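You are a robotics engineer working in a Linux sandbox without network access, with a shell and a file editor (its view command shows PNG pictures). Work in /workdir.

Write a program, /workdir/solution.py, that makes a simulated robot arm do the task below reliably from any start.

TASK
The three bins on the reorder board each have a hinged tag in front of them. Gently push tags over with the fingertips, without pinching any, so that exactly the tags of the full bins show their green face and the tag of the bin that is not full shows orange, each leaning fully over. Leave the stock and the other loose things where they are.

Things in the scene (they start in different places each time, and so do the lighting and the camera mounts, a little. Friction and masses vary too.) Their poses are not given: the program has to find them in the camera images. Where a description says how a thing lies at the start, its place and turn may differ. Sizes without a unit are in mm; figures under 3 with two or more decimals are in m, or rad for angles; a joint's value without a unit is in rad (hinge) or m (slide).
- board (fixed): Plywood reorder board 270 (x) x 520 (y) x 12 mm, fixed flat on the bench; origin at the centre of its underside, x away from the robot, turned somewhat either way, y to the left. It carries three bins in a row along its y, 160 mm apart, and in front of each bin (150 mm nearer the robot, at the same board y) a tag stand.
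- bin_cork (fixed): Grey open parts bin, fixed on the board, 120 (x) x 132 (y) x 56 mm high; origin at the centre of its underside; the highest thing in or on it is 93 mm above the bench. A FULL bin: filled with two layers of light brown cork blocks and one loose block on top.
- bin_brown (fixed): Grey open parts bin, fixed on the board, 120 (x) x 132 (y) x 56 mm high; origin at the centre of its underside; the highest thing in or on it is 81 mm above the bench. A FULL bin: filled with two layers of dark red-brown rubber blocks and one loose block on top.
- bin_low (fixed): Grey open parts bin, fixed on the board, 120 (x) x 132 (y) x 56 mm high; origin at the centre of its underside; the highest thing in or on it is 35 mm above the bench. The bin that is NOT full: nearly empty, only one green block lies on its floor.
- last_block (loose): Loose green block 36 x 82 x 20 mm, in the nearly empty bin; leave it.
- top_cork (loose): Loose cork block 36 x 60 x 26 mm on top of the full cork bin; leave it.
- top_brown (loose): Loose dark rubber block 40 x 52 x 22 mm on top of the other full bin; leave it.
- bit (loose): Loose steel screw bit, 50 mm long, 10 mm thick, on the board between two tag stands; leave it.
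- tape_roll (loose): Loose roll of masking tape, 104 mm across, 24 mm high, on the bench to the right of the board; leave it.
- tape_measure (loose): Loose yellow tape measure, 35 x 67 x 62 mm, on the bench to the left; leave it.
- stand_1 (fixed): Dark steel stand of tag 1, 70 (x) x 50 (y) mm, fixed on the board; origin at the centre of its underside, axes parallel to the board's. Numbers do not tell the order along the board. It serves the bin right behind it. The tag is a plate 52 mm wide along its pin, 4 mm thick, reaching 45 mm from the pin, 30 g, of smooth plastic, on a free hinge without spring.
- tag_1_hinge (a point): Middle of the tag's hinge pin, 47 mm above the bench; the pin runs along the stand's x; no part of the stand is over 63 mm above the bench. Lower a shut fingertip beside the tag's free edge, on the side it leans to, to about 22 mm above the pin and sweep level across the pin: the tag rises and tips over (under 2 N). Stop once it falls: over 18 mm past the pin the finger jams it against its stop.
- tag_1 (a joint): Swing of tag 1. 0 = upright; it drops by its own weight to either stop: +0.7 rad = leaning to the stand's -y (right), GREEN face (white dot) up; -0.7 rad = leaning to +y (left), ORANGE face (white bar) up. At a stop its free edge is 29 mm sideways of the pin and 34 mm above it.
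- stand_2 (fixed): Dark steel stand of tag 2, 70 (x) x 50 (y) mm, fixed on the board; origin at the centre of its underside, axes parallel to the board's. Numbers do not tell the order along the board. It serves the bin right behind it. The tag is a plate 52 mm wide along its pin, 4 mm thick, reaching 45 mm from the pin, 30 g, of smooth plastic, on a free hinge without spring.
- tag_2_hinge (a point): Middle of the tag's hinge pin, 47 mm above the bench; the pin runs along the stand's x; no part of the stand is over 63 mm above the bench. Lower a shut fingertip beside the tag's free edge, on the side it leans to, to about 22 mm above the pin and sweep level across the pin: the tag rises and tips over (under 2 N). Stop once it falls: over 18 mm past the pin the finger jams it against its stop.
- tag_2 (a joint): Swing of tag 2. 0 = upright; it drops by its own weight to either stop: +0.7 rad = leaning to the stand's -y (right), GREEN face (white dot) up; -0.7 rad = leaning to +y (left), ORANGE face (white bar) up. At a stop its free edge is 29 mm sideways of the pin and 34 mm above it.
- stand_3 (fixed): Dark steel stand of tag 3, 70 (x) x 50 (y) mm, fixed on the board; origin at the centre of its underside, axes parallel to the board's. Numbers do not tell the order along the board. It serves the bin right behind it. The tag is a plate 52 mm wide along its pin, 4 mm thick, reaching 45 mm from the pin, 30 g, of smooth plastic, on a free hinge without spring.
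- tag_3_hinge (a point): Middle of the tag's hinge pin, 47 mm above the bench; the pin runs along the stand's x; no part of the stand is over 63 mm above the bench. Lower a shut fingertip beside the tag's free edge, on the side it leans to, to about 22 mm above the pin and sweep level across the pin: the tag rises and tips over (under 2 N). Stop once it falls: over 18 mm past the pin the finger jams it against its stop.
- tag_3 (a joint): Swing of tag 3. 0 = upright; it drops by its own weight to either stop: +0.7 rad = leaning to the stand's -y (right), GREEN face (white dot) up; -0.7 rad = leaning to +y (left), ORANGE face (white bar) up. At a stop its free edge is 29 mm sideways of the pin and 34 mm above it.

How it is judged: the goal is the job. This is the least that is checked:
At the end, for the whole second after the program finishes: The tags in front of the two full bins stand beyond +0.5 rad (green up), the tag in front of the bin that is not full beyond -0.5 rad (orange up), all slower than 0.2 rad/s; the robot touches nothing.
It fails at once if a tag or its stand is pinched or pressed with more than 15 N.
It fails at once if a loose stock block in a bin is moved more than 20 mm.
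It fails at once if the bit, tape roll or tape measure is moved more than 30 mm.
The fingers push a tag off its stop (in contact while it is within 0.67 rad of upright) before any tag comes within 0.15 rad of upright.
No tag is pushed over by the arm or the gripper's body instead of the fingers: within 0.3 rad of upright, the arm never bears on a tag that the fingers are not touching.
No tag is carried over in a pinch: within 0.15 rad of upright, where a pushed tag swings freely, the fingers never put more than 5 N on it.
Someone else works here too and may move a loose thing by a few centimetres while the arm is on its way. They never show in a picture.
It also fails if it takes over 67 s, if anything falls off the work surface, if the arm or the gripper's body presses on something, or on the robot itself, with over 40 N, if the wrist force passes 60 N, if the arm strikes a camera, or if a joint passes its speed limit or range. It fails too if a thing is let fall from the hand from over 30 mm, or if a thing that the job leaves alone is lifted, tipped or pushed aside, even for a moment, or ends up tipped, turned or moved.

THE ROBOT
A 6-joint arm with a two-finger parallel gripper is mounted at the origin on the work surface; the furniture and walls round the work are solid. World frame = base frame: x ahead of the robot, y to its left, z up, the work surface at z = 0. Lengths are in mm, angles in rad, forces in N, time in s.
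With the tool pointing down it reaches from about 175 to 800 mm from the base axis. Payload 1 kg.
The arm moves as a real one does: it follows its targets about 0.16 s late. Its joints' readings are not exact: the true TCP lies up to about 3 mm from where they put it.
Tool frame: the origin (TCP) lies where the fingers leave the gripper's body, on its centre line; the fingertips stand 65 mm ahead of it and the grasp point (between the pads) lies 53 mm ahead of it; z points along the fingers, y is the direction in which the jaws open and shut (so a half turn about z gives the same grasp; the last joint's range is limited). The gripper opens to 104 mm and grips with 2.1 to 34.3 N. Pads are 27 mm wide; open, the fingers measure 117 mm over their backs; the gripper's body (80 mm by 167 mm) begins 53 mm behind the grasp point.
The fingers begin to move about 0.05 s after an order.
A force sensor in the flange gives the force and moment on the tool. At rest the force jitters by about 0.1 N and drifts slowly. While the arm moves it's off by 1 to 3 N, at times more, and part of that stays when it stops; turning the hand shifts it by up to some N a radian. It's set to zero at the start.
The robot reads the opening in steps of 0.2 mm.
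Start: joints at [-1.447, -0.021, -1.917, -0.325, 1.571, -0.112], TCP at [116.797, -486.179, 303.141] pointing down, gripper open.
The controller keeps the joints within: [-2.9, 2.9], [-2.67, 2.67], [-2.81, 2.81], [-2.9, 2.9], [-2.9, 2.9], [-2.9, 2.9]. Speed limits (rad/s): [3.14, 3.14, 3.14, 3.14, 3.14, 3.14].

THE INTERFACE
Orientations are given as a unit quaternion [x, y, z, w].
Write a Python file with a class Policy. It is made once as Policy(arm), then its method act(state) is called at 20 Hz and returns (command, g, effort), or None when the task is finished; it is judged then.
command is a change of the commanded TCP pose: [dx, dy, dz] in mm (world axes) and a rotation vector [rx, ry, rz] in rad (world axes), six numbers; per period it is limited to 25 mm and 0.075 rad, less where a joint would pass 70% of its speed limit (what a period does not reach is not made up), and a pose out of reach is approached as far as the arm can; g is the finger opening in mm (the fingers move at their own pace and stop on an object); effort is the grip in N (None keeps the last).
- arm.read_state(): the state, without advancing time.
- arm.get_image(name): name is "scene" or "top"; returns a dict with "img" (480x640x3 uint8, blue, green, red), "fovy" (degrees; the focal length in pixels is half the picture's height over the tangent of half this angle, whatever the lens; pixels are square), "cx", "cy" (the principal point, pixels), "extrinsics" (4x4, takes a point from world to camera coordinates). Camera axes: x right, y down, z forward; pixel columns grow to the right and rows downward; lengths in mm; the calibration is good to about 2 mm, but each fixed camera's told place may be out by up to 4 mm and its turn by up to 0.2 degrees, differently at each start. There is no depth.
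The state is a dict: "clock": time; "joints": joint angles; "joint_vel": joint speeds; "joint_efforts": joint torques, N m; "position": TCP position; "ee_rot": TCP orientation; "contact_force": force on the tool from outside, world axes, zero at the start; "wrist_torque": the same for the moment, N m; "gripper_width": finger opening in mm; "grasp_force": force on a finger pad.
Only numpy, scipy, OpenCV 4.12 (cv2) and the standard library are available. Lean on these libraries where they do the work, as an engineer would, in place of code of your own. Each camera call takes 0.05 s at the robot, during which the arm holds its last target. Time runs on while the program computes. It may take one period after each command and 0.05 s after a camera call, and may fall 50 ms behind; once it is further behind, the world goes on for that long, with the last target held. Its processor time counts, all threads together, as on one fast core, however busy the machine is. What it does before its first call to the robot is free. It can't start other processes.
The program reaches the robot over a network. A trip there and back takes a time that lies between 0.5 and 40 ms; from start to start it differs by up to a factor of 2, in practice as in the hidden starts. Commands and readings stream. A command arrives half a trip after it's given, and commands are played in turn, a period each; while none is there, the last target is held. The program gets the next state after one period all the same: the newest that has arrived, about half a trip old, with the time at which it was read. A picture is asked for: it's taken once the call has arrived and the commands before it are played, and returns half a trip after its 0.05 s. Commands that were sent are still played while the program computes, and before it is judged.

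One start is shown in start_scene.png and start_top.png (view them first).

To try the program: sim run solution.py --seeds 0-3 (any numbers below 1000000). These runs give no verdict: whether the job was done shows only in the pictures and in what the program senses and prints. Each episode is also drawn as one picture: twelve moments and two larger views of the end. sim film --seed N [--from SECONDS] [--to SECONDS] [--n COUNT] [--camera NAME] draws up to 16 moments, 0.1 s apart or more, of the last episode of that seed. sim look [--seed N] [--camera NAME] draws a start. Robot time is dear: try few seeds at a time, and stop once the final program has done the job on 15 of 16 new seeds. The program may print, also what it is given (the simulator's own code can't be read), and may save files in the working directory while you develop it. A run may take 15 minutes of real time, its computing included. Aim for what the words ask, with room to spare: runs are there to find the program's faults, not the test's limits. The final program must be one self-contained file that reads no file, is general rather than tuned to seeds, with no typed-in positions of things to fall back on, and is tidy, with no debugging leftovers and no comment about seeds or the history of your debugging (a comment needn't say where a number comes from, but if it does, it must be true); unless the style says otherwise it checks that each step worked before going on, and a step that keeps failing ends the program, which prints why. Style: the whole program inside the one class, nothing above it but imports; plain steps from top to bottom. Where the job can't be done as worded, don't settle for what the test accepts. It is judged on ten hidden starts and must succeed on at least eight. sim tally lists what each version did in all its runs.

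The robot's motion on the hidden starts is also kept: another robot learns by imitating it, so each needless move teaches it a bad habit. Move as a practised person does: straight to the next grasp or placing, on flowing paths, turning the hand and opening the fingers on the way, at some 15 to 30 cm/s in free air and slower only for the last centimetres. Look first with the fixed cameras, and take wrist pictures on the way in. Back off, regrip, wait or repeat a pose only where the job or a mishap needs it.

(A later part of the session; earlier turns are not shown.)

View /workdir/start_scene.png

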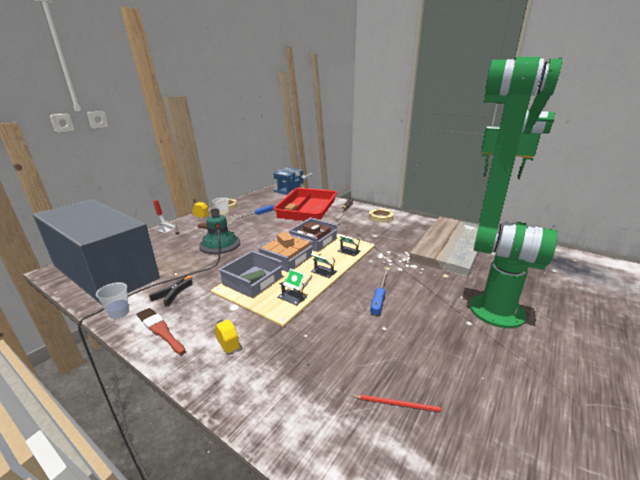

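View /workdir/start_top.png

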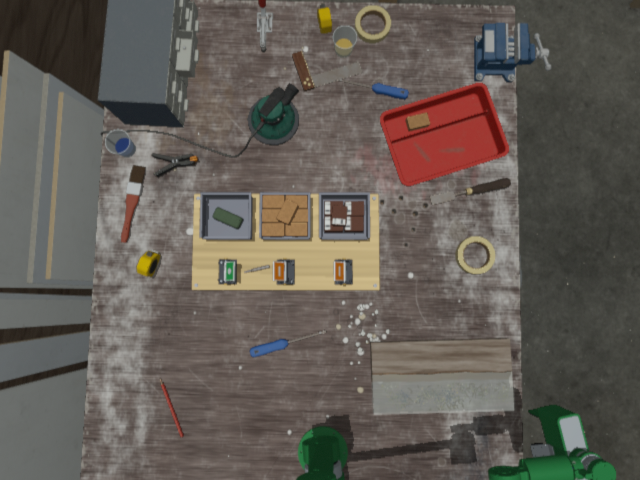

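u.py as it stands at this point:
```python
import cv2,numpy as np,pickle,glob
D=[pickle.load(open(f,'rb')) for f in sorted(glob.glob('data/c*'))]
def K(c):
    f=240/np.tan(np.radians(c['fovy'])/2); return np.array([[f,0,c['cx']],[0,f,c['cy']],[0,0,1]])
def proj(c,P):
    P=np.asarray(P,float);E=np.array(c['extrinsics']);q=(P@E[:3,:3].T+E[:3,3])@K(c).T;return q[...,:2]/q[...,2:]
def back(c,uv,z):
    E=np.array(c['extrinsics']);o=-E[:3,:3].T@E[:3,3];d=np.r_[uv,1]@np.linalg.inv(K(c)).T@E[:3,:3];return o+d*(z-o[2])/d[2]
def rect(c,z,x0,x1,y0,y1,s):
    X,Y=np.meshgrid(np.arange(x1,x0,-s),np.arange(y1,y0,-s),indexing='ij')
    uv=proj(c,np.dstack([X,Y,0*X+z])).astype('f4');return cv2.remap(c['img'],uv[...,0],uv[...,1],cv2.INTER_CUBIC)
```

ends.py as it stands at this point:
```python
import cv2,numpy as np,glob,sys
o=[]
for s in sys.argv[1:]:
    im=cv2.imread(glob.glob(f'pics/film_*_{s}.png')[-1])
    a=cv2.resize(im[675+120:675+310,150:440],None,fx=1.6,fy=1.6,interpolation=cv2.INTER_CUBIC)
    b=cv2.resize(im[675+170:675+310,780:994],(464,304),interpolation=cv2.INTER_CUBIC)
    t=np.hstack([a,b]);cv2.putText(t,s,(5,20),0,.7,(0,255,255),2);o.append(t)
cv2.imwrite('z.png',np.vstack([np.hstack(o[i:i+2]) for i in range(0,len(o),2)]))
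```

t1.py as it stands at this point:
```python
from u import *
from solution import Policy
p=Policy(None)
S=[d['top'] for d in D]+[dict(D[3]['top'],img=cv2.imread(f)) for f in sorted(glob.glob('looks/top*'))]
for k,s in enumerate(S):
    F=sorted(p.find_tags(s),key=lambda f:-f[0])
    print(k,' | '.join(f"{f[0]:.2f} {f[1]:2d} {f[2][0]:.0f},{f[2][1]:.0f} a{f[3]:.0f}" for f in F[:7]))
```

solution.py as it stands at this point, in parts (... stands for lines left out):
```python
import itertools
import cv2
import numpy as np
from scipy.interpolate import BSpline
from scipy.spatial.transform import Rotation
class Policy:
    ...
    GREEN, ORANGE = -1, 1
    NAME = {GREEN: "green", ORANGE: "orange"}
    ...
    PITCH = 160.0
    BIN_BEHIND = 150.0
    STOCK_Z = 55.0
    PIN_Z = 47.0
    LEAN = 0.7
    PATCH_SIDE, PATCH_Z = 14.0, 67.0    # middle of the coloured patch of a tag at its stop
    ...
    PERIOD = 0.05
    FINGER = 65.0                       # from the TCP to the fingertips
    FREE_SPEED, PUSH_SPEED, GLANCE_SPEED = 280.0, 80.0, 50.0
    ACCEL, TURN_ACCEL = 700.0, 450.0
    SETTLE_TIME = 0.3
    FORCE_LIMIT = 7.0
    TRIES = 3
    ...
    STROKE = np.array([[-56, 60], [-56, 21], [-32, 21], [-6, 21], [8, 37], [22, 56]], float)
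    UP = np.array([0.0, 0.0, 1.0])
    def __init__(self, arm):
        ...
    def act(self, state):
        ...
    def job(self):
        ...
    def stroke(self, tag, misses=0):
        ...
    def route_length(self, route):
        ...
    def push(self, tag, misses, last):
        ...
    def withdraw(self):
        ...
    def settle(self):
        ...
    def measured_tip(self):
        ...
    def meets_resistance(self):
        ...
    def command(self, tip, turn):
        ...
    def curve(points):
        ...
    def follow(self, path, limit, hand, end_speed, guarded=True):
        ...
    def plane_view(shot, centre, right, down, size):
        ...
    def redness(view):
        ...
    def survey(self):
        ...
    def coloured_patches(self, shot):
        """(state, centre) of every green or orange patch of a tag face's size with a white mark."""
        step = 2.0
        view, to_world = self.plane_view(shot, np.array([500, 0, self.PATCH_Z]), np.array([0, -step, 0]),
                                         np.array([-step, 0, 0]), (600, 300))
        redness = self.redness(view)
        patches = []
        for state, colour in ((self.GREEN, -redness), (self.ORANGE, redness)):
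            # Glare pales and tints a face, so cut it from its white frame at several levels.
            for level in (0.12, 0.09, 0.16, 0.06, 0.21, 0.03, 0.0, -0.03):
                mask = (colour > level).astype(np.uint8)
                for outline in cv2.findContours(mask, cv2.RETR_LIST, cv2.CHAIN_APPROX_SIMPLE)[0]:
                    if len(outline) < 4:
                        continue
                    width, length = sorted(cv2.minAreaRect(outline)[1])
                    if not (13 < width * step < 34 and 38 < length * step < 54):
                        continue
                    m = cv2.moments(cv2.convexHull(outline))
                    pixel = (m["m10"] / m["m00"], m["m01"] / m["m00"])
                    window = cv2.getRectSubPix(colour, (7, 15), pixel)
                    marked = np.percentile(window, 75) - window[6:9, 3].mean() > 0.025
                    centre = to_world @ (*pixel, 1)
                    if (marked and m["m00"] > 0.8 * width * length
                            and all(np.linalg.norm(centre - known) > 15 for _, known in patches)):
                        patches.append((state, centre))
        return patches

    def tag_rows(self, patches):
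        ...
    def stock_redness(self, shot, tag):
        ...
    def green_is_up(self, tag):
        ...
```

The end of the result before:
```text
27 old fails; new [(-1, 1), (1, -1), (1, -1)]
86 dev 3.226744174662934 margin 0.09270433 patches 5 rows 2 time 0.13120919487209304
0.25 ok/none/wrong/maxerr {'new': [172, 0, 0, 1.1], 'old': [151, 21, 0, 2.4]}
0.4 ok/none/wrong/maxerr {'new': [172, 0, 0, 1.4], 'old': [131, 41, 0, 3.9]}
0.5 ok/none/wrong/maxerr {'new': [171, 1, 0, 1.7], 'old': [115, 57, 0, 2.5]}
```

```bash
cd /workdir; mkdir -p l3; for s in $(seq 2000 2039); do f=$(sim look --seed $s --camera top | sed 's/picture: //'); cp $f l3/$s.png; done; cat > t5.py <<'E'
from u import *
import solution,v1
class A:
    def get_image(s,n): return s.d
a=A();p=solution.Policy(a);q=v1.Policy(a)
N=[f'D{i}' for i in range(6)]+sorted(glob.glob('looks/top*')+glob.glob('l[23]/*'))
key=lambda T:[(int(t['shows']),t['wanted']) for t in T]
def mis(T,P): return max(min(np.linalg.norm((t['pin']+14*t['shows']*t['left']-c)[:2]) for _,c in P) for t in T)
M=[]
for n in N:
    s=D[int(n[1])]['top'] if n[0]=='D' else dict(D[3]['top'],img=cv2.imread(n))
    a.d=s;T=p.survey();U=q.survey();P=p.coloured_patches(s);R=p.tag_rows(P)
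    if T is None: print(n,'FAIL');continue
    if n[0]=='D':print(n,round(mis(T,P),1))
    if len(R)>1: print(n,[[t['pin'].round().tolist() for t in r] for r in R],[mis(r,P) for r in R],P)
    if U is None: print(n,'old fails',key(T));continue
    d=max(np.linalg.norm(x['pin']-y['pin']) for x,y in zip(T,U))
    if d>1.2 or key(T)!=key(U): print(n,d,key(T)==key(U),mis(T,P),mis(U,q.coloured_patches(s)))
    M.append(mis(T,P))
print(len(N),max(M))
E
python3 t5.py
```

```text
D0 0.2
D1 0.1
D2 0.6
D3 0.3
D4 0.4
D5 0.6
l2/1030.png 3.226744174662934 True 1.0090947656164346 1.1819405385093957
l2/1031.png old fails [(-1, 1), (1, -1), (1, -1)]
l3/2000.png old fails [(1, -1), (-1, 1), (1, -1)]
looks/top_55.png [[[492.0, -56.0, 47.0], [506.0, 104.0, 47.0], [520.0, 263.0, 47.0]], [[487.0, -214.0, 47.0], [496.0, -54.0, 47.0], [504.0, 105.0, 47.0]]] [np.float64(0.44894075569706554), np.float64(3.4938260008105324)] [(-1, array([518.66513057, 248.96159754,  67.        ])), (1, array([493.25494505, -41.58608059,  67.        ])), (1, array([506.55681105, 117.89516635,  67.        ])), (1, array([ 489.87091503, -197.67647059,   67.        ])), (1, array([296.84253579, -65.2392638 ,  67.        ]))]
126 3.9122118026088053
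```

```bash
cd /workdir; cat > t6.py <<'E'
exec(open('t5.py').read().split('M=[]')[0])
o=[]
for n in N[6:]:
    s=dict(D[3]['top'],img=cv2.imread(n));a.d=s;T=p.survey();P=p.coloured_patches(s)
    if mis(T,P)>2.2 or n in('l2/1030.png','looks/top_55.png','l3/2000.png'):
        print(n,mis(T,P),[(int(a),c.round(1)[:2].tolist()) for a,c in P],'\n  old',[(int(a),c.round(1)[:2].tolist()) for a,c in q.coloured_patches(s)])
        c0=T[1]['pin'];im=rect(s,67,c0[0]-90,c0[0]+90,c0[1]-340,c0[1]+260,.65)[:276,:922].copy()
        for _,c in P: cv2.circle(im,(int((c0[1]+260-c[1])/.65),int((c0[0]+90-c[0])/.65)),3,(255,0,0),-1)
        cv2.putText(im,n,(5,20),0,.7,(0,255,255),2);o.append(im)
if len(o)%2:o.append(o[0]*0)
cv2.imwrite('z.png',np.vstack([np.hstack(o[i:i+2]) for i in range(0,len(o),2)]))
E
python3 t6.py
```

View /workdir/z.png

```text
l2/1010.png 2.5795429583622167 [(-1, [519.3, -106.4]), (1, [499.2, 235.9]), (1, [508.5, 78.8]), (1, [630.1, -381.2])] 
  old [(-1, [519.5, -107.0]), (1, [500.0, 235.9]), (1, [508.8, 78.7])]
l2/1011.png 3.062146906834613 [(-1, [461.0, 23.0]), (1, [438.0, 206.1]), (1, [477.7, -105.6])] 
  old [(-1, [461.1, 22.9]), (1, [437.7, 206.2]), (1, [477.0, -105.9]), (1, [733.3, 510.6])]
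l2/1012.png 2.642078052147268 [(-1, [492.6, 290.9]), (1, [494.3, 4.0]), (1, [493.0, 161.1])] 
  old [(-1, [492.8, 290.9]), (1, [493.2, 161.3]), (1, [494.0, 3.2]), (1, [728.8, 526.3])]
l2/1018.png 2.96750366470619 [(-1, [505.2, 100.4]), (1, [484.9, -27.0]), (1, [535.5, 282.9])] 
  old [(-1, [505.2, 100.6]), (1, [484.6, -27.0]), (1, [535.2, 282.9]), (1, [741.0, 528.9]), (1, [652.3, -416.3])]
l2/1020.png 2.9396343133188942 [(-1, [521.7, 191.6]), (1, [481.2, -91.8]), (1, [503.2, 63.4])] 
  old [(-1, [521.0, 191.7]), (1, [480.9, -91.8]), (1, [503.4, 63.6]), (1, [750.3, 540.3]), (1, [513.2, 170.1]), (1, [682.9, 558.8])]
l2/1021.png 3.599505571259309 [(-1, [542.0, -166.9]), (1, [471.6, 166.6]), (1, [503.9, 13.5]), (1, [488.6, 464.8])] 
  old [(-1, [542.0, -166.9]), (1, [471.5, 166.5]), (1, [504.0, 13.6]), (1, [737.9, 544.8]), (1, [603.1, -370.5])]
l2/1022.png 3.127982144590395 [(-1, [433.4, 112.9]), (1, [403.5, 295.9]), (1, [454.3, -14.0])] 
  old [(-1, [433.3, 112.8]), (1, [403.2, 295.8]), (1, [454.6, -13.9]), (1, [716.8, 528.5]), (1, [439.1, -113.0])]
l2/1023.png 3.6712939752594047 [(-1, [493.1, -53.9]), (-1, [784.5, 561.9]), (1, [514.9, 129.9]), (1, [532.1, 284.9]), (1, [778.8, 381.1])] 
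  old [(-1, [493.5, -53.9]), (1, [514.5, 129.9]), (1, [532.2, 285.1]), (1, [720.0, 521.2]), (1, [552.7, 119.7]), (1, [570.9, 268.5]), (1, [580.0, 322.5]), (1, [663.5, 332.7]), (1, [667.4, -145.4]), (1, [672.9, 18.3]), (1, [700.2, 173.4])]
l2/1026.png 2.40035078246909 [(-1, [491.3, 171.4]), (1, [437.1, -110.8]), (1, [467.1, 43.7])] 
  old [(-1, [492.2, 171.1]), (1, [437.7, -111.0]), (1, [467.4, 43.9]), (1, [720.3, 550.2])]
l2/1027.png 3.276936275326637 [(-1, [508.0, 237.8]), (1, [477.6, -46.3]), (1, [494.0, 110.0])] 
  old [(-1, [508.1, 237.8]), (1, [477.9, -46.2]), (1, [494.7, 109.9]), (1, [645.6, 520.3]), (1, [747.6, 506.3])]
l2/1028.png 2.4802535988782473 [(-1, [540.4, 130.0]), (1, [528.0, 315.4]), (1, [549.7, 1.0])] 
  old [(-1, [540.4, 130.0]), (1, [527.1, 315.1]), (1, [550.6, 1.1]), (1, [658.3, 274.4]), (1, [690.0, 317.3]), (1, [644.3, -399.7]), (1, [759.5, 544.7])]
l2/1030.png 1.0090947656164346 [(-1, [458.6, -176.2]), (1, [462.7, 10.6]), (1, [465.0, 169.8])] 
  old [(-1, [462.7, -176.1]), (1, [462.3, 10.9]), (1, [465.2, 170.5]), (1, [601.9, 567.4]), (1, [467.3, 35.4]), (1, [716.5, 547.8]), (1, [429.7, 241.6]), (1, [649.3, 554.4])]
l2/1031.png 3.5301787184287483 [(-1, [488.5, -97.4]), (1, [453.1, 241.7]), (1, [468.9, 86.1]), (1, [616.1, 96.4])] 
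  old [(1, [435.7, 91.8]), (1, [453.1, 241.7]), (1, [468.4, 86.0]), (1, [444.7, -80.5]), (1, [750.4, 507.4])]
l2/1034.png 3.809970320950021 [(-1, [463.6, 234.3]), (1, [446.3, -50.0]), (1, [455.9, 106.7])] 
  old [(-1, [463.6, 234.6]), (1, [445.9, -50.1]), (1, [456.0, 106.8]), (1, [711.2, 501.5])]
l2/1035.png 2.9863360431274417 [(-1, [540.5, 54.6]), (1, [526.8, -73.7]), (1, [559.7, 238.6])] 
  old [(-1, [540.7, 54.8]), (1, [526.6, -73.6]), (1, [560.1, 238.6]), (1, [570.9, 87.9]), (1, [591.7, -390.1]), (1, [642.0, 280.8]), (1, [756.0, 531.9])]
l2/1037.png 3.6205461541078567 [(-1, [440.7, 154.3]), (1, [465.7, 28.1]), (1, [495.8, -125.2]), (1, [585.7, -107.2])] 
  old [(-1, [440.6, 154.2]), (1, [465.2, 28.2]), (1, [495.9, -125.3]), (1, [424.7, 81.3]), (1, [482.8, 88.8]), (1, [660.7, -95.2]), (1, [712.9, 505.9])]
l3/2000.png 0.9743741655214881 [(-1, [458.2, 73.7]), (1, [440.7, 260.3]), (1, [470.4, -56.6]), (1, [569.7, 257.6])] 
  old [(1, [441.0, 260.6]), (1, [470.2, -56.7]), (1, [729.6, 549.3])]
l3/2001.png 2.2800856644214234 [(-1, [423.0, 200.5]), (1, [490.3, 89.0]), (1, [571.8, -45.7]), (1, [690.9, 0.1]), (1, [403.4, -11.8])] 
  old [(-1, [422.9, 200.4]), (1, [490.5, 89.0]), (1, [571.7, -45.8]), (1, [713.3, 36.4]), (1, [732.1, 554.7]), (1, [460.5, 73.9]), (1, [539.0, -57.6]), (1, [670.0, 20.5])]
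l3/2002.png 2.201173743858593 [(-1, [470.7, -40.4]), (1, [496.8, 143.6]), (1, [518.0, 300.0]), (1, [680.9, 261.8])] 
  old [(-1, [470.8, -40.5]), (1, [496.7, 143.6]), (1, [518.1, 299.8]), (1, [583.0, 560.8]), (1, [738.9, 535.8]), (1, [664.6, 547.4]), (1, [488.8, 6.5]), (1, [564.7, 218.4]), (1, [586.2, 244.8])]
l3/2003.png 3.484152919336983 [(-1, [421.4, 189.6]), (-1, [785.3, 578.6]), (1, [449.7, 63.3]), (1, [484.3, -88.9])] 
  old [(-1, [421.0, 189.3]), (1, [449.7, 63.4]), (1, [483.9, -89.1]), (1, [717.5, 541.1])]
l3/2008.png 2.69877920421178 [(-1, [474.0, 172.3]), (-1, [784.2, 579.9]), (1, [459.8, 357.7]), (1, [485.5, 43.8])] 
  old [(-1, [474.2, 172.7]), (1, [459.5, 357.2]), (1, [485.0, 43.8]), (1, [715.7, 540.5]), (1, [480.9, 151.1])]
l3/2014.png 2.359721825084728 [(-1, [476.3, 275.2]), (1, [468.9, -12.1]), (1, [473.3, 145.4])] 
  old [(-1, [475.6, 275.9]), (1, [469.2, -12.1]), (1, [473.0, 145.9]), (1, [594.4, 541.7]), (1, [746.2, 513.6])]
l3/2017.png 3.1795478881747226 [(-1, [448.2, -195.3]), (1, [461.8, -11.1]), (1, [473.3, 145.4])] 
  old [(-1, [448.5, -195.5]), (1, [462.1, -11.5]), (1, [473.2, 145.0]), (1, [761.1, 502.6])]
l3/2018.png 3.4321209385175036 [(-1, [398.5, 232.6]), (1, [427.5, 107.0]), (1, [462.9, -45.3])] 
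  old [(-1, [398.1, 232.7]), (1, [427.6, 106.9]), (1, [462.9, -45.5]), (1, [733.9, 530.6])]
l3/2019.png 3.285581260041573 [(-1, [477.5, 298.7]), (1, [480.9, 169.2]), (1, [487.0, 13.0])] 
  old [(-1, [477.0, 298.0]), (1, [481.8, 169.7]), (1, [487.4, 12.8]), (1, [739.8, 517.4])]
l3/2023.png 2.6235675308517536 [(-1, [437.6, 175.0]), (1, [460.0, 47.7]), (1, [488.6, -107.3]), (1, [588.2, 53.7])] 
  old [(-1, [437.9, 175.5]), (1, [460.1, 47.9]), (1, [488.9, -107.2]), (1, [747.4, 526.9]), (1, [468.1, -93.0]), (1, [690.5, -170.1])]
l3/2024.png 3.5187204635011593 [(-1, [507.8, 249.0]), (1, [494.1, -35.8]), (1, [501.4, 120.8])] 
  old [(-1, [507.8, 248.9]), (1, [493.5, -35.5]), (1, [501.3, 120.8]), (1, [492.0, -443.8]), (1, [726.1, 515.2]), (1, [690.9, 177.4])]
l3/2025.png 3.6465709931899157 [(-1, [513.2, -93.1]), (1, [486.3, 246.8]), (1, [498.6, 91.1])] 
  old [(-1, [513.1, -93.0]), (1, [486.8, 246.7]), (1, [498.8, 91.1]), (1, [719.3, 519.1])]
l3/2028.png 3.5947039863240144 [(-1, [547.0, -172.7]), (1, [515.8, 166.7]), (1, [530.0, 10.9]), (1, [658.4, 88.1])] 
  old [(-1, [547.5, -172.5]), (1, [514.9, 166.3]), (1, [530.1, 10.9]), (1, [742.6, 515.6])]
l3/2029.png 2.3380297743141787 [(-1, [508.5, -55.0]), (1, [500.2, 130.9]), (1, [514.5, -184.3]), (1, [315.8, -126.3]), (1, [635.6, -22.3])] 
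  old [(-1, [508.8, -54.8]), (1, [500.2, 130.8]), (1, [514.3, -184.9]), (1, [721.6, 508.6]), (1, [727.3, -453.3]), (1, [732.9, -281.0]), (1, [748.3, -383.2]), (1, [747.3, -169.9]), (1, [780.3, -98.9])]
l3/2031.png 3.65298662197665 [(-1, [451.4, -122.2]), (1, [478.4, 59.9]), (1, [501.8, 214.9]), (1, [490.5, 266.5])] 
  old [(-1, [452.1, -122.6]), (1, [478.5, 59.9]), (1, [502.1, 214.9]), (1, [557.0, -421.4]), (1, [709.5, 530.2])]
l3/2032.png 3.1981053181649535 [(-1, [378.9, 257.3]), (1, [410.3, 132.4]), (1, [448.7, -19.7])] 
  old [(-1, [379.1, 257.2]), (1, [410.1, 132.3]), (1, [448.1, -19.9]), (1, [716.8, 526.9]), (1, [556.7, 15.1])]
l3/2036.png 3.312859064537171 [(-1, [530.2, 165.7]), (1, [534.7, 36.3]), (1, [539.8, -119.9])] 
  old [(-1, [530.3, 164.9]), (1, [535.2, 36.6]), (1, [540.4, -119.9]), (1, [739.3, 521.6])]
l3/2039.png 2.9731374399545802 [(-1, [465.6, 331.1]), (1, [504.5, 207.9]), (1, [552.5, 58.5])] 
  old [(-1, [465.4, 331.1]), (1, [504.8, 207.9]), (1, [552.6, 58.4]), (1, [473.2, 304.5]), (1, [735.2, 529.8]), (1, [488.3, 422.6])]
looks/top_10.png 3.170265372968109 [(-1, [497.9, 56.7]), (1, [466.0, -68.1]), (1, [543.7, 235.8])] 
  old [(-1, [498.0, 56.6]), (1, [465.8, -68.0]), (1, [543.4, 235.6]), (1, [556.5, -343.1]), (1, [607.3, -200.4]), (1, [732.8, 551.2])]
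looks/top_12.png 3.9122118026088053 [(-1, [479.1, -49.0]), (1, [480.9, 134.8]), (1, [483.7, 291.4])] 
  old [(-1, [479.4, -49.9]), (1, [481.2, 134.8]), (1, [483.1, 292.0]), (1, [569.8, -413.9]), (1, [752.5, 525.6])]
looks/top_16.png 3.537239534516463 [(-1, [490.5, -105.0]), (1, [494.1, 80.0]), (1, [496.7, 236.1])] 
  old [(-1, [489.7, -105.3]), (1, [494.4, 79.6]), (1, [497.3, 236.1]), (1, [744.3, 515.6]), (1, [600.2, -69.4])]
looks/top_18.png 3.084159867259797 [(-1, [506.6, 200.9]), (1, [505.0, -84.9]), (1, [506.0, 72.0]), (1, [443.5, 441.4]), (1, [487.5, -219.8])] 
  old [(-1, [506.3, 201.0]), (1, [505.7, -85.7]), (1, [505.6, 71.9]), (1, [570.6, 537.1]), (1, [617.0, 528.8]), (1, [666.8, 524.8]), (1, [732.7, 510.5])]
looks/top_19.png 3.9026142088938345 [(-1, [507.8, -50.1]), (-1, [789.4, 571.4]), (1, [499.9, 290.0]), (1, [503.8, 134.0]), (1, [639.8, 288.7])] 
  old [(-1, [508.2, -50.5]), (1, [500.4, 290.2]), (1, [504.1, 133.9]), (1, [726.3, 529.0])]
looks/top_21.png 3.195296464423815 [(-1, [498.8, 298.9]), (1, [501.4, 169.3]), (1, [505.6, 13.0])] 
  old [(-1, [498.8, 299.4]), (1, [501.4, 169.9]), (1, [505.6, 13.0])]
looks/top_22.png 3.3580589562204226 [(-1, [431.8, -73.4]), (1, [417.7, -202.1]), (1, [451.5, 109.7]), (1, [495.8, 492.4])] 
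  old [(-1, [431.5, -73.9]), (1, [417.7, -202.1]), (1, [452.0, 109.8]), (1, [728.1, 516.1])]
looks/top_23.png 2.81867216818616 [(-1, [516.1, 232.9]), (1, [528.6, 103.2]), (1, [543.9, -52.7])] 
  old [(-1, [516.2, 232.9]), (1, [528.8, 103.2]), (1, [543.1, -53.0]), (1, [762.3, 542.6]), (1, [683.3, 560.1])]
looks/top_25.png 2.6892260589812187 [(-1, [518.0, 63.0]), (1, [503.3, 248.5]), (1, [528.7, -65.5]), (1, [487.3, -194.5])] 
  old [(-1, [518.1, 63.0]), (1, [503.0, 248.3]), (1, [528.9, -65.9]), (1, [461.3, 228.1]), (1, [565.9, -413.8]), (1, [695.5, 554.1]), (1, [758.1, 538.9])]
looks/top_27.png 3.661575729516283 [(-1, [460.0, -68.0]), (1, [494.7, 112.8]), (1, [523.4, 267.0]), (1, [492.2, -191.7])] 
  old [(-1, [460.8, -68.2]), (1, [494.7, 112.7]), (1, [523.7, 266.9]), (1, [762.6, 536.0]), (1, [494.2, 139.5]), (1, [573.2, 1.7]), (1, [582.4, 137.9]), (1, [611.6, -5.7])]
looks/top_30.png 2.550278123789018 [(-1, [432.9, -107.7]), (1, [453.7, 76.7]), (1, [472.2, 233.0])] 
  old [(-1, [432.0, -107.4]), (1, [454.0, 76.7]), (1, [472.3, 232.9]), (1, [612.0, 122.5]), (1, [758.6, 514.9])]
looks/top_31.png 2.4302786123146736 [(-1, [524.1, 142.9]), (1, [508.7, -143.9]), (1, [516.8, 13.5])] 
  old [(-1, [524.7, 142.7]), (1, [508.9, -144.0]), (1, [517.2, 13.1]), (1, [746.4, 535.6]), (1, [493.7, -116.4]), (1, [498.9, 35.4]), (1, [513.6, 122.4])]
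looks/top_33.png 2.5631435894224777 [(-1, [416.5, 279.9]), (1, [429.2, 151.4]), (1, [445.4, -5.9])] 
  old [(-1, [416.6, 279.9]), (1, [429.5, 151.2]), (1, [445.9, -5.9]), (1, [712.9, 509.8])]
looks/top_39.png 2.2615194279188744 [(-1, [535.2, 76.1]), (1, [523.4, 261.2]), (1, [542.5, -54.1])] 
  old [(-1, [535.3, 76.0]), (1, [523.1, 261.0]), (1, [543.0, -54.0]), (1, [745.0, 515.4])]
looks/top_48.png 3.2206461547155025 [(-1, [525.9, -1.0]), (1, [469.8, 336.0]), (1, [495.3, 181.4])] 
  old [(-1, [525.7, -1.1]), (1, [469.2, 336.0]), (1, [494.9, 181.1]), (1, [713.4, 524.3]), (1, [455.4, 173.9]), (1, [479.3, 4.5])]
looks/top_50.png 2.3865134324767814 [(-1, [477.9, 187.5]), (1, [513.4, 62.9]), (1, [556.2, -88.8])] 
  old [(-1, [477.8, 187.7]), (1, [513.1, 62.9]), (1, [556.8, -88.4]), (1, [742.1, 519.4])]
looks/top_54.png 3.559726741935898 [(-1, [512.2, -170.3]), (1, [454.2, 165.8]), (1, [480.8, 11.1])] 
  old [(-1, [512.1, -170.7]), (1, [454.3, 165.6]), (1, [480.9, 11.1]), (1, [736.1, 528.7])]
looks/top_55.png 0.44894075569706554 [(-1, [518.7, 249.0]), (1, [493.3, -41.6]), (1, [506.6, 117.9]), (1, [489.9, -197.7]), (1, [296.8, -65.2])] 
  old [(-1, [519.0, 249.1]), (1, [493.1, -41.3]), (1, [506.9, 117.6]), (1, [733.9, 554.6])]
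looks/top_56.png 2.731432664531254 [(-1, [501.9, 56.1]), (-1, [785.4, 577.8]), (1, [476.3, -70.7]), (1, [537.8, 237.8])] 
  old [(-1, [501.7, 56.1]), (1, [476.3, -70.6]), (1, [538.2, 238.0]), (1, [721.8, 541.8])]
looks/top_58.png 2.4184631190328556 [(-1, [482.0, 47.0]), (1, [479.2, 233.5]), (1, [485.1, -82.1]), (1, [417.5, -9.2])] 
  old [(-1, [482.2, 46.8]), (1, [479.0, 233.0]), (1, [485.3, -82.2]), (1, [725.8, -346.3])]
```

```text
read_image /workdir/z.png failed: ret.returncode=1, ret.stderr=b'convert: the picture is 1844x7452 pixels; each side may be at most 4096\n'
```

```bash
cd /workdir; python3 - <<'E'
s=open('solution.py').read()
s=s.replace("""                    if len(outline) < 4:
                        continue
""","""                    # An outer outline has a negative signed area, that of a hole a positive one.
                    if -cv2.contourArea(outline, oriented=True) * step ** 2 < 250:
                        continue
""")
open('solution.py','w').write(s)
E
cat > t7.py <<'E'
src=open('solution.py').read().replace("patches.append((state, centre))","patches.append((state, centre)); self.c.append((level,np.percentile(window, 75) - window[6:9, 3].mean()))")
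exec(open('t5.py').read().split('M=[]')[0]);g={};exec(src,g);p=g['Policy'](a);p.c=[]
tr=[];fa=[];R=[]
for n in N[6:]:
    s=dict(D[3]['top'],img=cv2.imread(n));a.d=s;T=p.survey();p.c=[];P=p.coloured_patches(s);R.append(len(p.tag_rows(P)))
    for (st,c),k in zip(P,p.c):
        (tr if min(np.linalg.norm((t['pin']+14*t['shows']*t['left']-c)[:2]) for t in T)<7 else fa).append((*k,st,*c[:2]))
np.set_printoptions(precision=3,suppress=True)
tr=np.array(tr);print(len(tr),tr[np.argsort(tr[:,1])][:6]);print('false',len(fa),np.array(sorted(fa,key=lambda f:-f[1])[:12]),max(R))
E
python3 t7.py; python3 t4.py
```

```text
360 [[   0.03     0.078   -1.     488.492  -97.396]
 [   0.12     0.123    1.     534.589 -106.035]
 [   0.12     0.127    1.     571.788  -45.727]
 [   0.12     0.128    1.     465.963  -68.102]
 [   0.12     0.132    1.     495.544  -86.477]
 [   0.12     0.135    1.     552.459   58.481]]
false 24 [[   0.       0.101   -1.     785.293  578.63 ]
 [   0.03     0.099   -1.     787.81   547.036]
 [   0.       0.098   -1.     786.904  577.649]
 [   0.       0.097   -1.     786.991  550.208]
 [   0.       0.087   -1.     784.489  561.934]
 [   0.06     0.082    1.     778.787  381.1  ]
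 [   0.12     0.082    1.     748.458 -189.122]
 [   0.09     0.079    1.     467.088  496.593]
 [   0.09     0.075    1.     457.756  488.185]
 [   0.       0.066   -1.     788.385  567.871]
 [   0.09     0.059    1.     486.876  474.174]
 [   0.03     0.055   -1.     787.537  576.753]] 1
27 old fails; new [(-1, 1), (1, -1), (1, -1)]
36 old fails; new [(1, -1), (-1, 1), (1, -1)]
126 dev 3.226744174662934 margin 0.09270433 patches 5 rows 1 time 0.12396138953968257
0.25 ok/none/wrong/maxerr {'new': [252, 0, 0, 1.1], 'old': [219, 33, 0, 2.4]}
0.4 ok/none/wrong/maxerr {'new': [252, 0, 0, 1.5], 'old': [195, 57, 0, 4.4]}
0.5 ok/none/wrong/maxerr {'new': [252, 0, 0, 2.0], 'old': [174, 78, 0, 3.1]}
```

```bash
cd /workdir; sim run solution.py --seeds 1015,1018,1019,1031 | grep -v drawn; sim run solution.py --seeds 1033,1036,1037,2000 | grep -v drawn; python3 ends.py 1015 1018 1019 1031 1033 1036 1037 2000
```

View /workdir/z.png

```text
seed 1015: ran (10.17 s)
  peaks (forces smoothed over 0.04 s; joint_speed as a share of its limit): {'wrist_N': 1.15, 'joint_speed': 0.2}
  printed:
    Tag 1 from the right now shows orange.
    Tag 2 from the right now shows green.
    Tag 3 from the right now shows green.
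    All three tags match their bins.
seed 1018: ran (10.27 s)
  peaks (forces smoothed over 0.04 s; joint_speed as a share of its limit): {'wrist_N': 1.25, 'joint_speed': 0.22}
  printed:
    Tag 1 from the right now shows green.
    Tag 2 from the right now shows orange.
    Tag 3 from the right now shows green.
    All three tags match their bins.
seed 1019: ran (10.06 s)
  peaks (forces smoothed over 0.04 s; joint_speed as a share of its limit): {'wrist_N': 1.07, 'joint_speed': 0.21}
  printed:
    Tag 1 from the right now shows green.
    Tag 2 from the right now shows green.
    Tag 3 from the right now shows orange.
    All three tags match their bins.
seed 1031: ran (10.3 s)
  peaks (forces smoothed over 0.04 s; joint_speed as a share of its limit): {'wrist_N': 1.17, 'joint_speed': 0.2}
  printed:
    Tag 1 from the right now shows orange.
    Tag 2 from the right now shows green.
    Tag 3 from the right now shows green.
    All three tags match their bins.
4 run
seed 1033: ran (10.16 s)
  peaks (forces smoothed over 0.04 s; joint_speed as a share of its limit): {'wrist_N': 1.15, 'joint_speed': 0.21}
  printed:
    Tag 1 from the right now shows orange.
    Tag 2 from the right now shows green.
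    Tag 3 from the right now shows green.
    All three tags match their bins.
seed 1036: ran (10.47 s)
  peaks (forces smoothed over 0.04 s; joint_speed as a share of its limit): {'wrist_N': 1.16, 'joint_speed': 0.24}
  printed:
    Tag 1 from the right now shows green.
    Tag 2 from the right now shows green.
    Tag 3 from the right now shows orange.
    All three tags match their bins.
seed 1037: ran (10.22 s)
  peaks (forces smoothed over 0.04 s; joint_speed as a share of its limit): {'wrist_N': 1.32, 'joint_speed': 0.26}
  printed:
    Tag 3 from the right now shows orange.
    Tag 2 from the right now shows green.
    Tag 1 from the right now shows green.
    All three tags match their bins.
seed 2000: ran (10.17 s)
  peaks (forces smoothed over 0.04 s; joint_speed as a share of its limit): {'wrist_N': 1.21, 'joint_speed': 0.22}
  printed:
    Tag 1 from the right now shows green.
    Tag 2 from the right now shows orange.
    Tag 3 from the right now shows green.
    All three tags match their bins.
4 run
```

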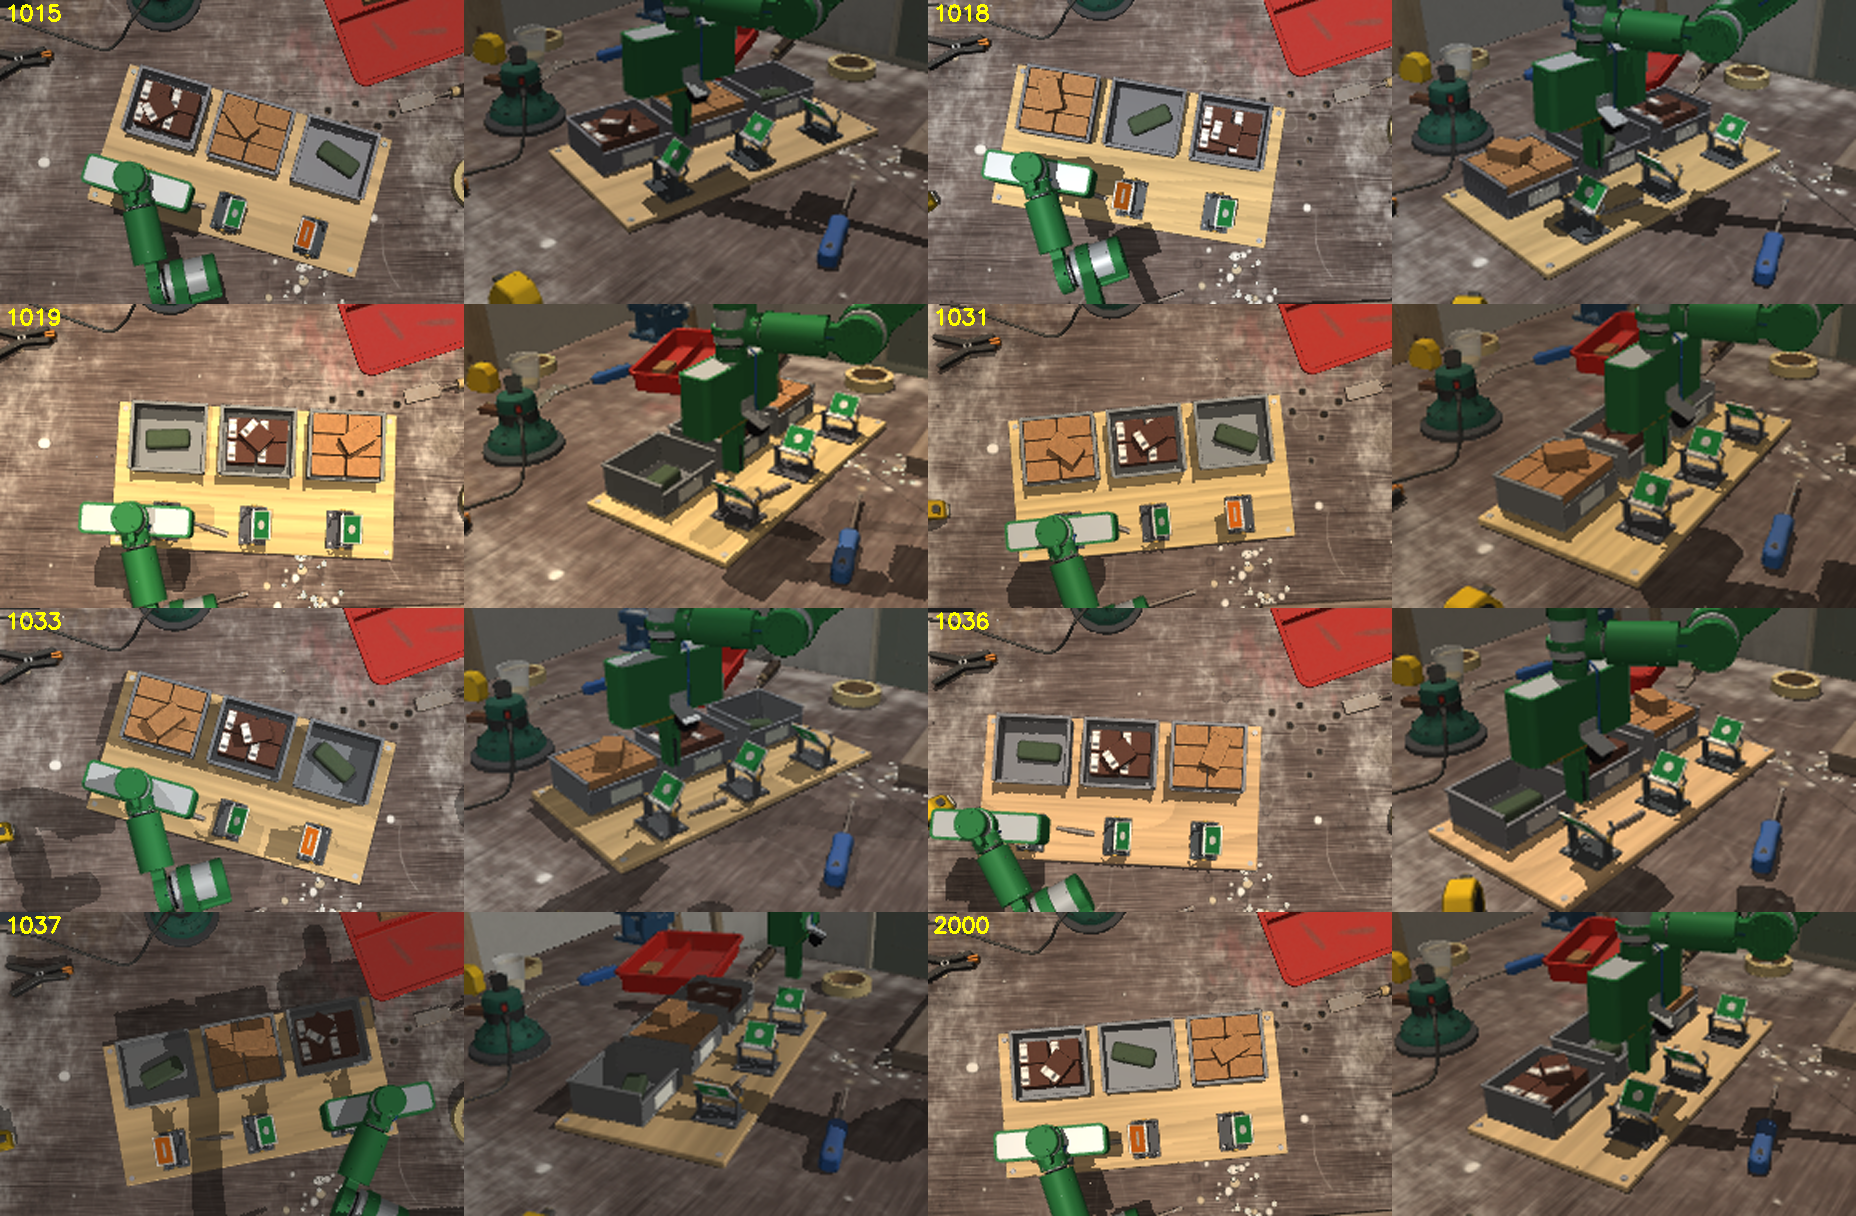

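```bash
cd /workdir; sim run solution.py --seeds 5000-5003 | grep -v drawn; sim run solution.py --seeds 5004-5007 | grep -v drawn; python3 ends.py $(seq 5000 5007); sim tally; sed -n '/def redness/,/def tag_rows/p' solution.py
```

View /workdir/z.png

```text
seed 5000: ran (10.52 s)
  peaks (forces smoothed over 0.04 s; joint_speed as a share of its limit): {'wrist_N': 1.14, 'joint_speed': 0.19}
  printed:
    Tag 1 from the right now shows orange.
    Tag 2 from the right now shows green.
    Tag 3 from the right now shows green.
    All three tags match their bins.
seed 5001: ran (6.63 s)
  peaks (forces smoothed over 0.04 s; joint_speed as a share of its limit): {'wrist_N': 0.9, 'joint_speed': 0.26}
  printed:
    Tag 3 from the right now shows green.
    All three tags match their bins.
seed 5002: ran (6.47 s)
  peaks (forces smoothed over 0.04 s; joint_speed as a share of its limit): {'wrist_N': 0.84, 'joint_speed': 0.31}
  printed:
    Tag 3 from the right now shows green.
    All three tags match their bins.
seed 5003: ran (6.33 s)
  peaks (forces smoothed over 0.04 s; joint_speed as a share of its limit): {'wrist_N': 0.89, 'joint_speed': 0.22}
  printed:
    Tag 3 from the right now shows green.
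    All three tags match their bins.
4 run
seed 5004: ran (6.48 s)
  peaks (forces smoothed over 0.04 s; joint_speed as a share of its limit): {'wrist_N': 0.86, 'joint_speed': 0.24}
  printed:
    Tag 3 from the right now shows green.
    All three tags match their bins.
seed 5005: ran (10.2 s)
  peaks (forces smoothed over 0.04 s; joint_speed as a share of its limit): {'wrist_N': 1.18, 'joint_speed': 0.19}
  printed:
    Tag 1 from the right now shows orange.
    Tag 2 from the right now shows green.
    Tag 3 from the right now shows green.
    All three tags match their bins.
seed 5006: ran (6.52 s)
  peaks (forces smoothed over 0.04 s; joint_speed as a share of its limit): {'wrist_N': 0.85, 'joint_speed': 0.32}
  printed:
    Tag 3 from the right now shows green.
    All three tags match their bins.
seed 5007: ran (10.1 s)
  peaks (forces smoothed over 0.04 s; joint_speed as a share of its limit): {'wrist_N': 1.13, 'joint_speed': 0.2}
  printed:
    Tag 1 from the right now shows green.
    Tag 2 from the right now shows green.
    Tag 3 from the right now shows orange.
    All three tags match their bins.
4 run
version 1, cap.py: 6 runs, on seeds 0-5; peak wrist force 0 N, highest fall 0 mm, largest shift of a thing to be left alone 0 mm
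version 2, dev.py: 2 runs, on seeds 2-3; peak wrist force 1 N, highest fall 0 mm, largest shift of a thing to be left alone 0 mm
version 3, dev.py: 2 runs, on seeds 4-5; peak wrist force 1 N, highest fall 0 mm, largest shift of a thing to be left alone 0 mm
version 4, dev.py: 1 runs, on seeds 0; peak wrist force 1 N, highest fall 0 mm, largest shift of a thing to be left alone 0 mm
version 5, dev.py: 1 runs, on seeds 1; peak wrist force 1 N, highest fall 0 mm, largest shift of a thing to be left alone 0 mm
version 6, solution.py: 10 runs, on seeds 1000-1009; peak wrist force 1 N, highest fall 0 mm, largest shift of a thing to be left alone 0 mm
version 7, solution.py as it stands: 16 runs, on seeds 1015,1018-1019,1031,1033,1036-1037,2000,5000-5007; peak wrist force 1 N, highest fall 0 mm, largest shift of a thing to be left alone 0 mm
    def redness(view):
        """Red against green, whatever the brightness: 0 for white and grey, negative for green."""
        _, green, red = cv2.split(view)
        return (red - green) / (red + green + 0.05)

    def survey(self):
        """The three tags from right to left, with what each shows and should show, or None."""
        for _ in range(self.TRIES):
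            shot = self.arm.get_image("top")
            for tags in self.tag_rows(self.coloured_patches(shot)):
                stock = [self.stock_redness(shot, tag) for tag in tags]
                least, second, _ = sorted(stock)
                if second - least > 0.03:
                    for tag, redness in zip(tags, stock):
                        tag["wanted"] = self.ORANGE if redness == least else self.GREEN
                    return tags
        return None

    def coloured_patches(self, shot):
        """(state, centre) of every green or orange patch of a tag face's size with a white mark."""
        step = 2.0
        view, to_world = self.plane_view(shot, np.array([500, 0, self.PATCH_Z]), np.array([0, -step, 0]),
                                         np.array([-step, 0, 0]), (600, 300))
        redness = self.redness(view)
        patches = []
        for state, colour in ((self.GREEN, -redness), (self.ORANGE, redness)):
            # Glare pales and tints a face, so cut it from its white frame at several levels.
            for level in (0.12, 0.09, 0.16, 0.06, 0.21, 0.03, 0.0, -0.03):
                mask = (colour > level).astype(np.uint8)
                for outline in cv2.findContours(mask, cv2.RETR_LIST, cv2.CHAIN_APPROX_SIMPLE)[0]:
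                    # An outer outline has a negative signed area, that of a hole a positive one.
                    if -cv2.contourArea(outline, oriented=True) * step ** 2 < 250:
                        continue
                    width, length = sorted(cv2.minAreaRect(outline)[1])
                    if not (13 < width * step < 34 and 38 < length * step < 54):
                        continue
                    m = cv2.moments(cv2.convexHull(outline))
                    pixel = (m["m10"] / m["m00"], m["m01"] / m["m00"])
                    window = cv2.getRectSubPix(colour, (7, 15), pixel)
                    marked = np.percentile(window, 75) - window[6:9, 3].mean() > 0.025
                    centre = to_world @ (*pixel, 1)
                    if (marked and m["m00"] > 0.8 * width * length
                            and all(np.linalg.norm(centre - known) > 15 for _, known in patches)):
                        patches.append((state, centre))
        return patches

    def tag_rows(self, patches):
```

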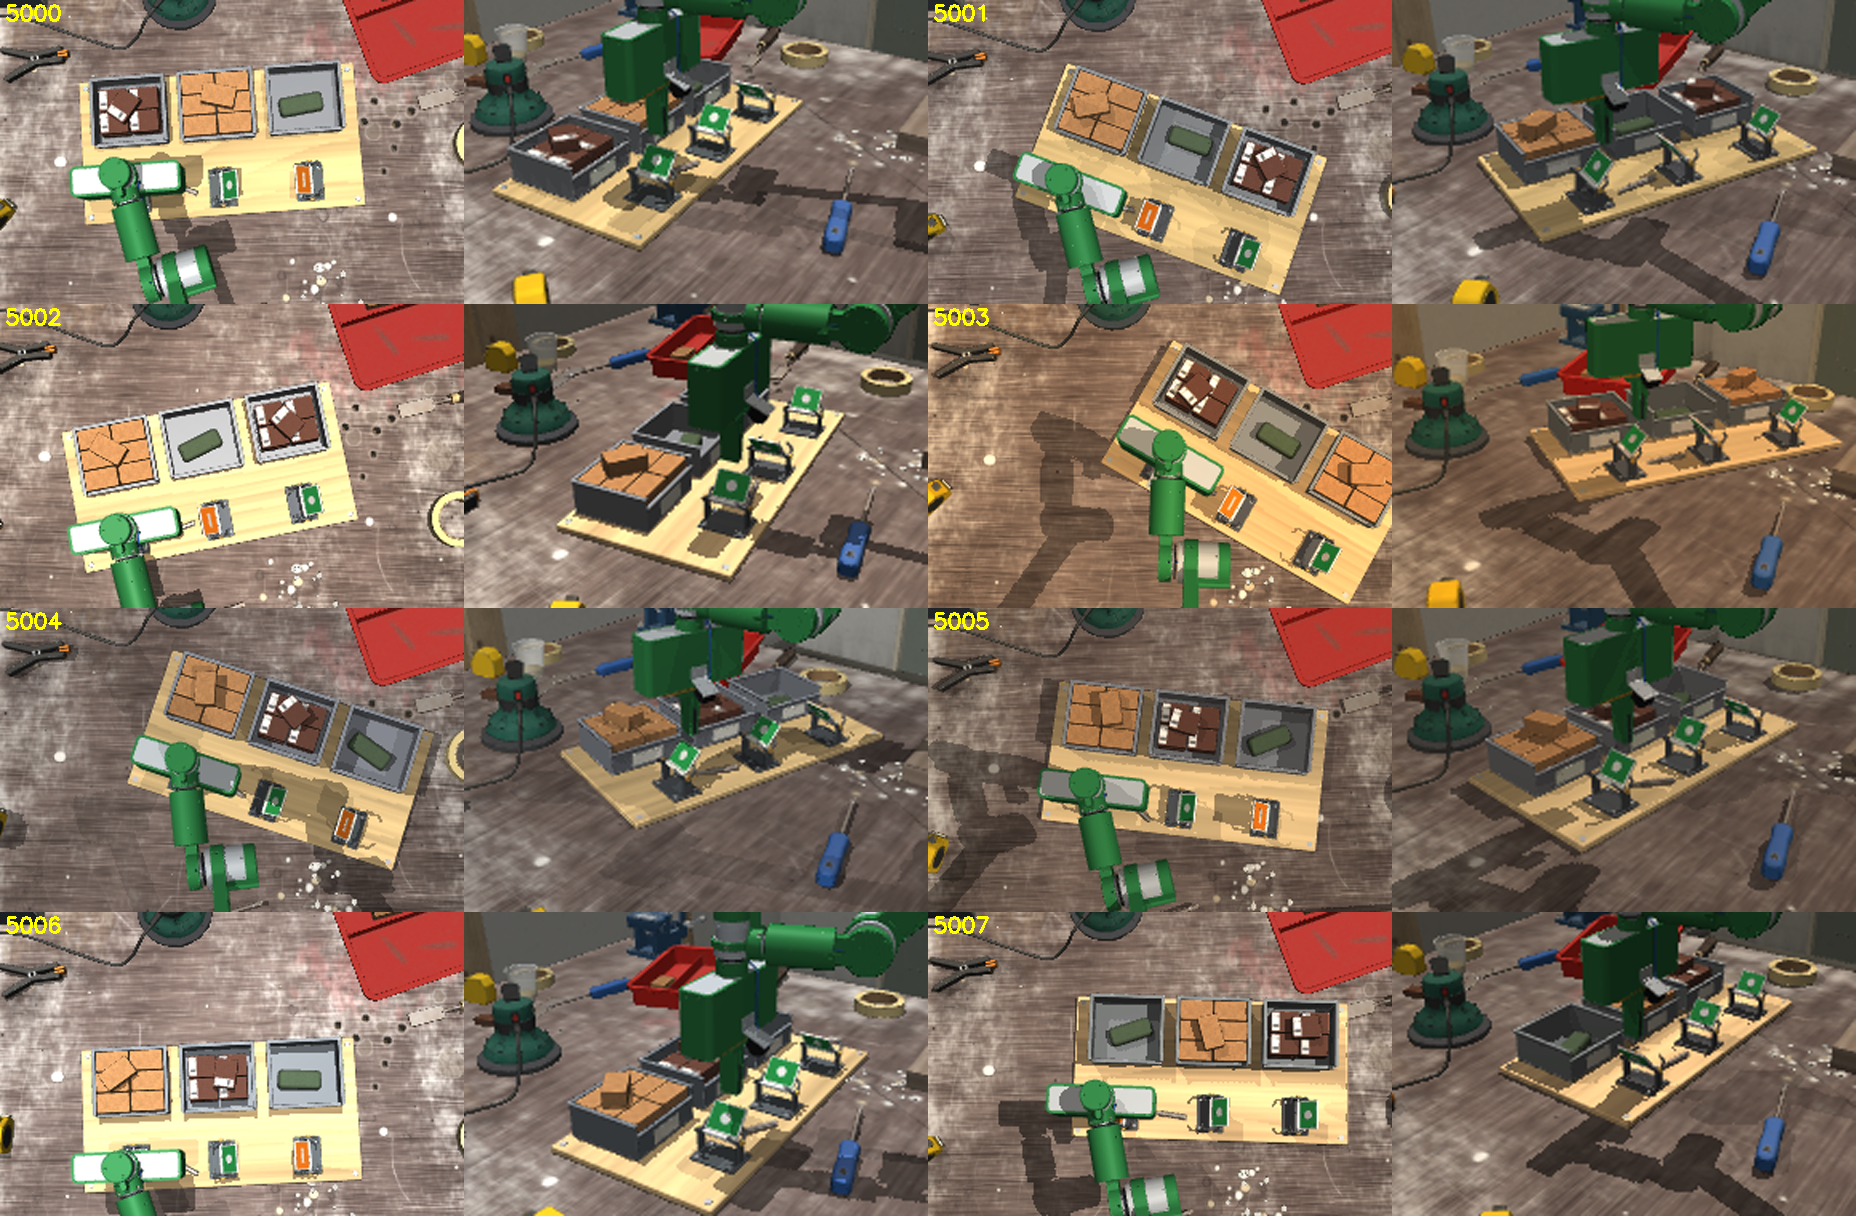

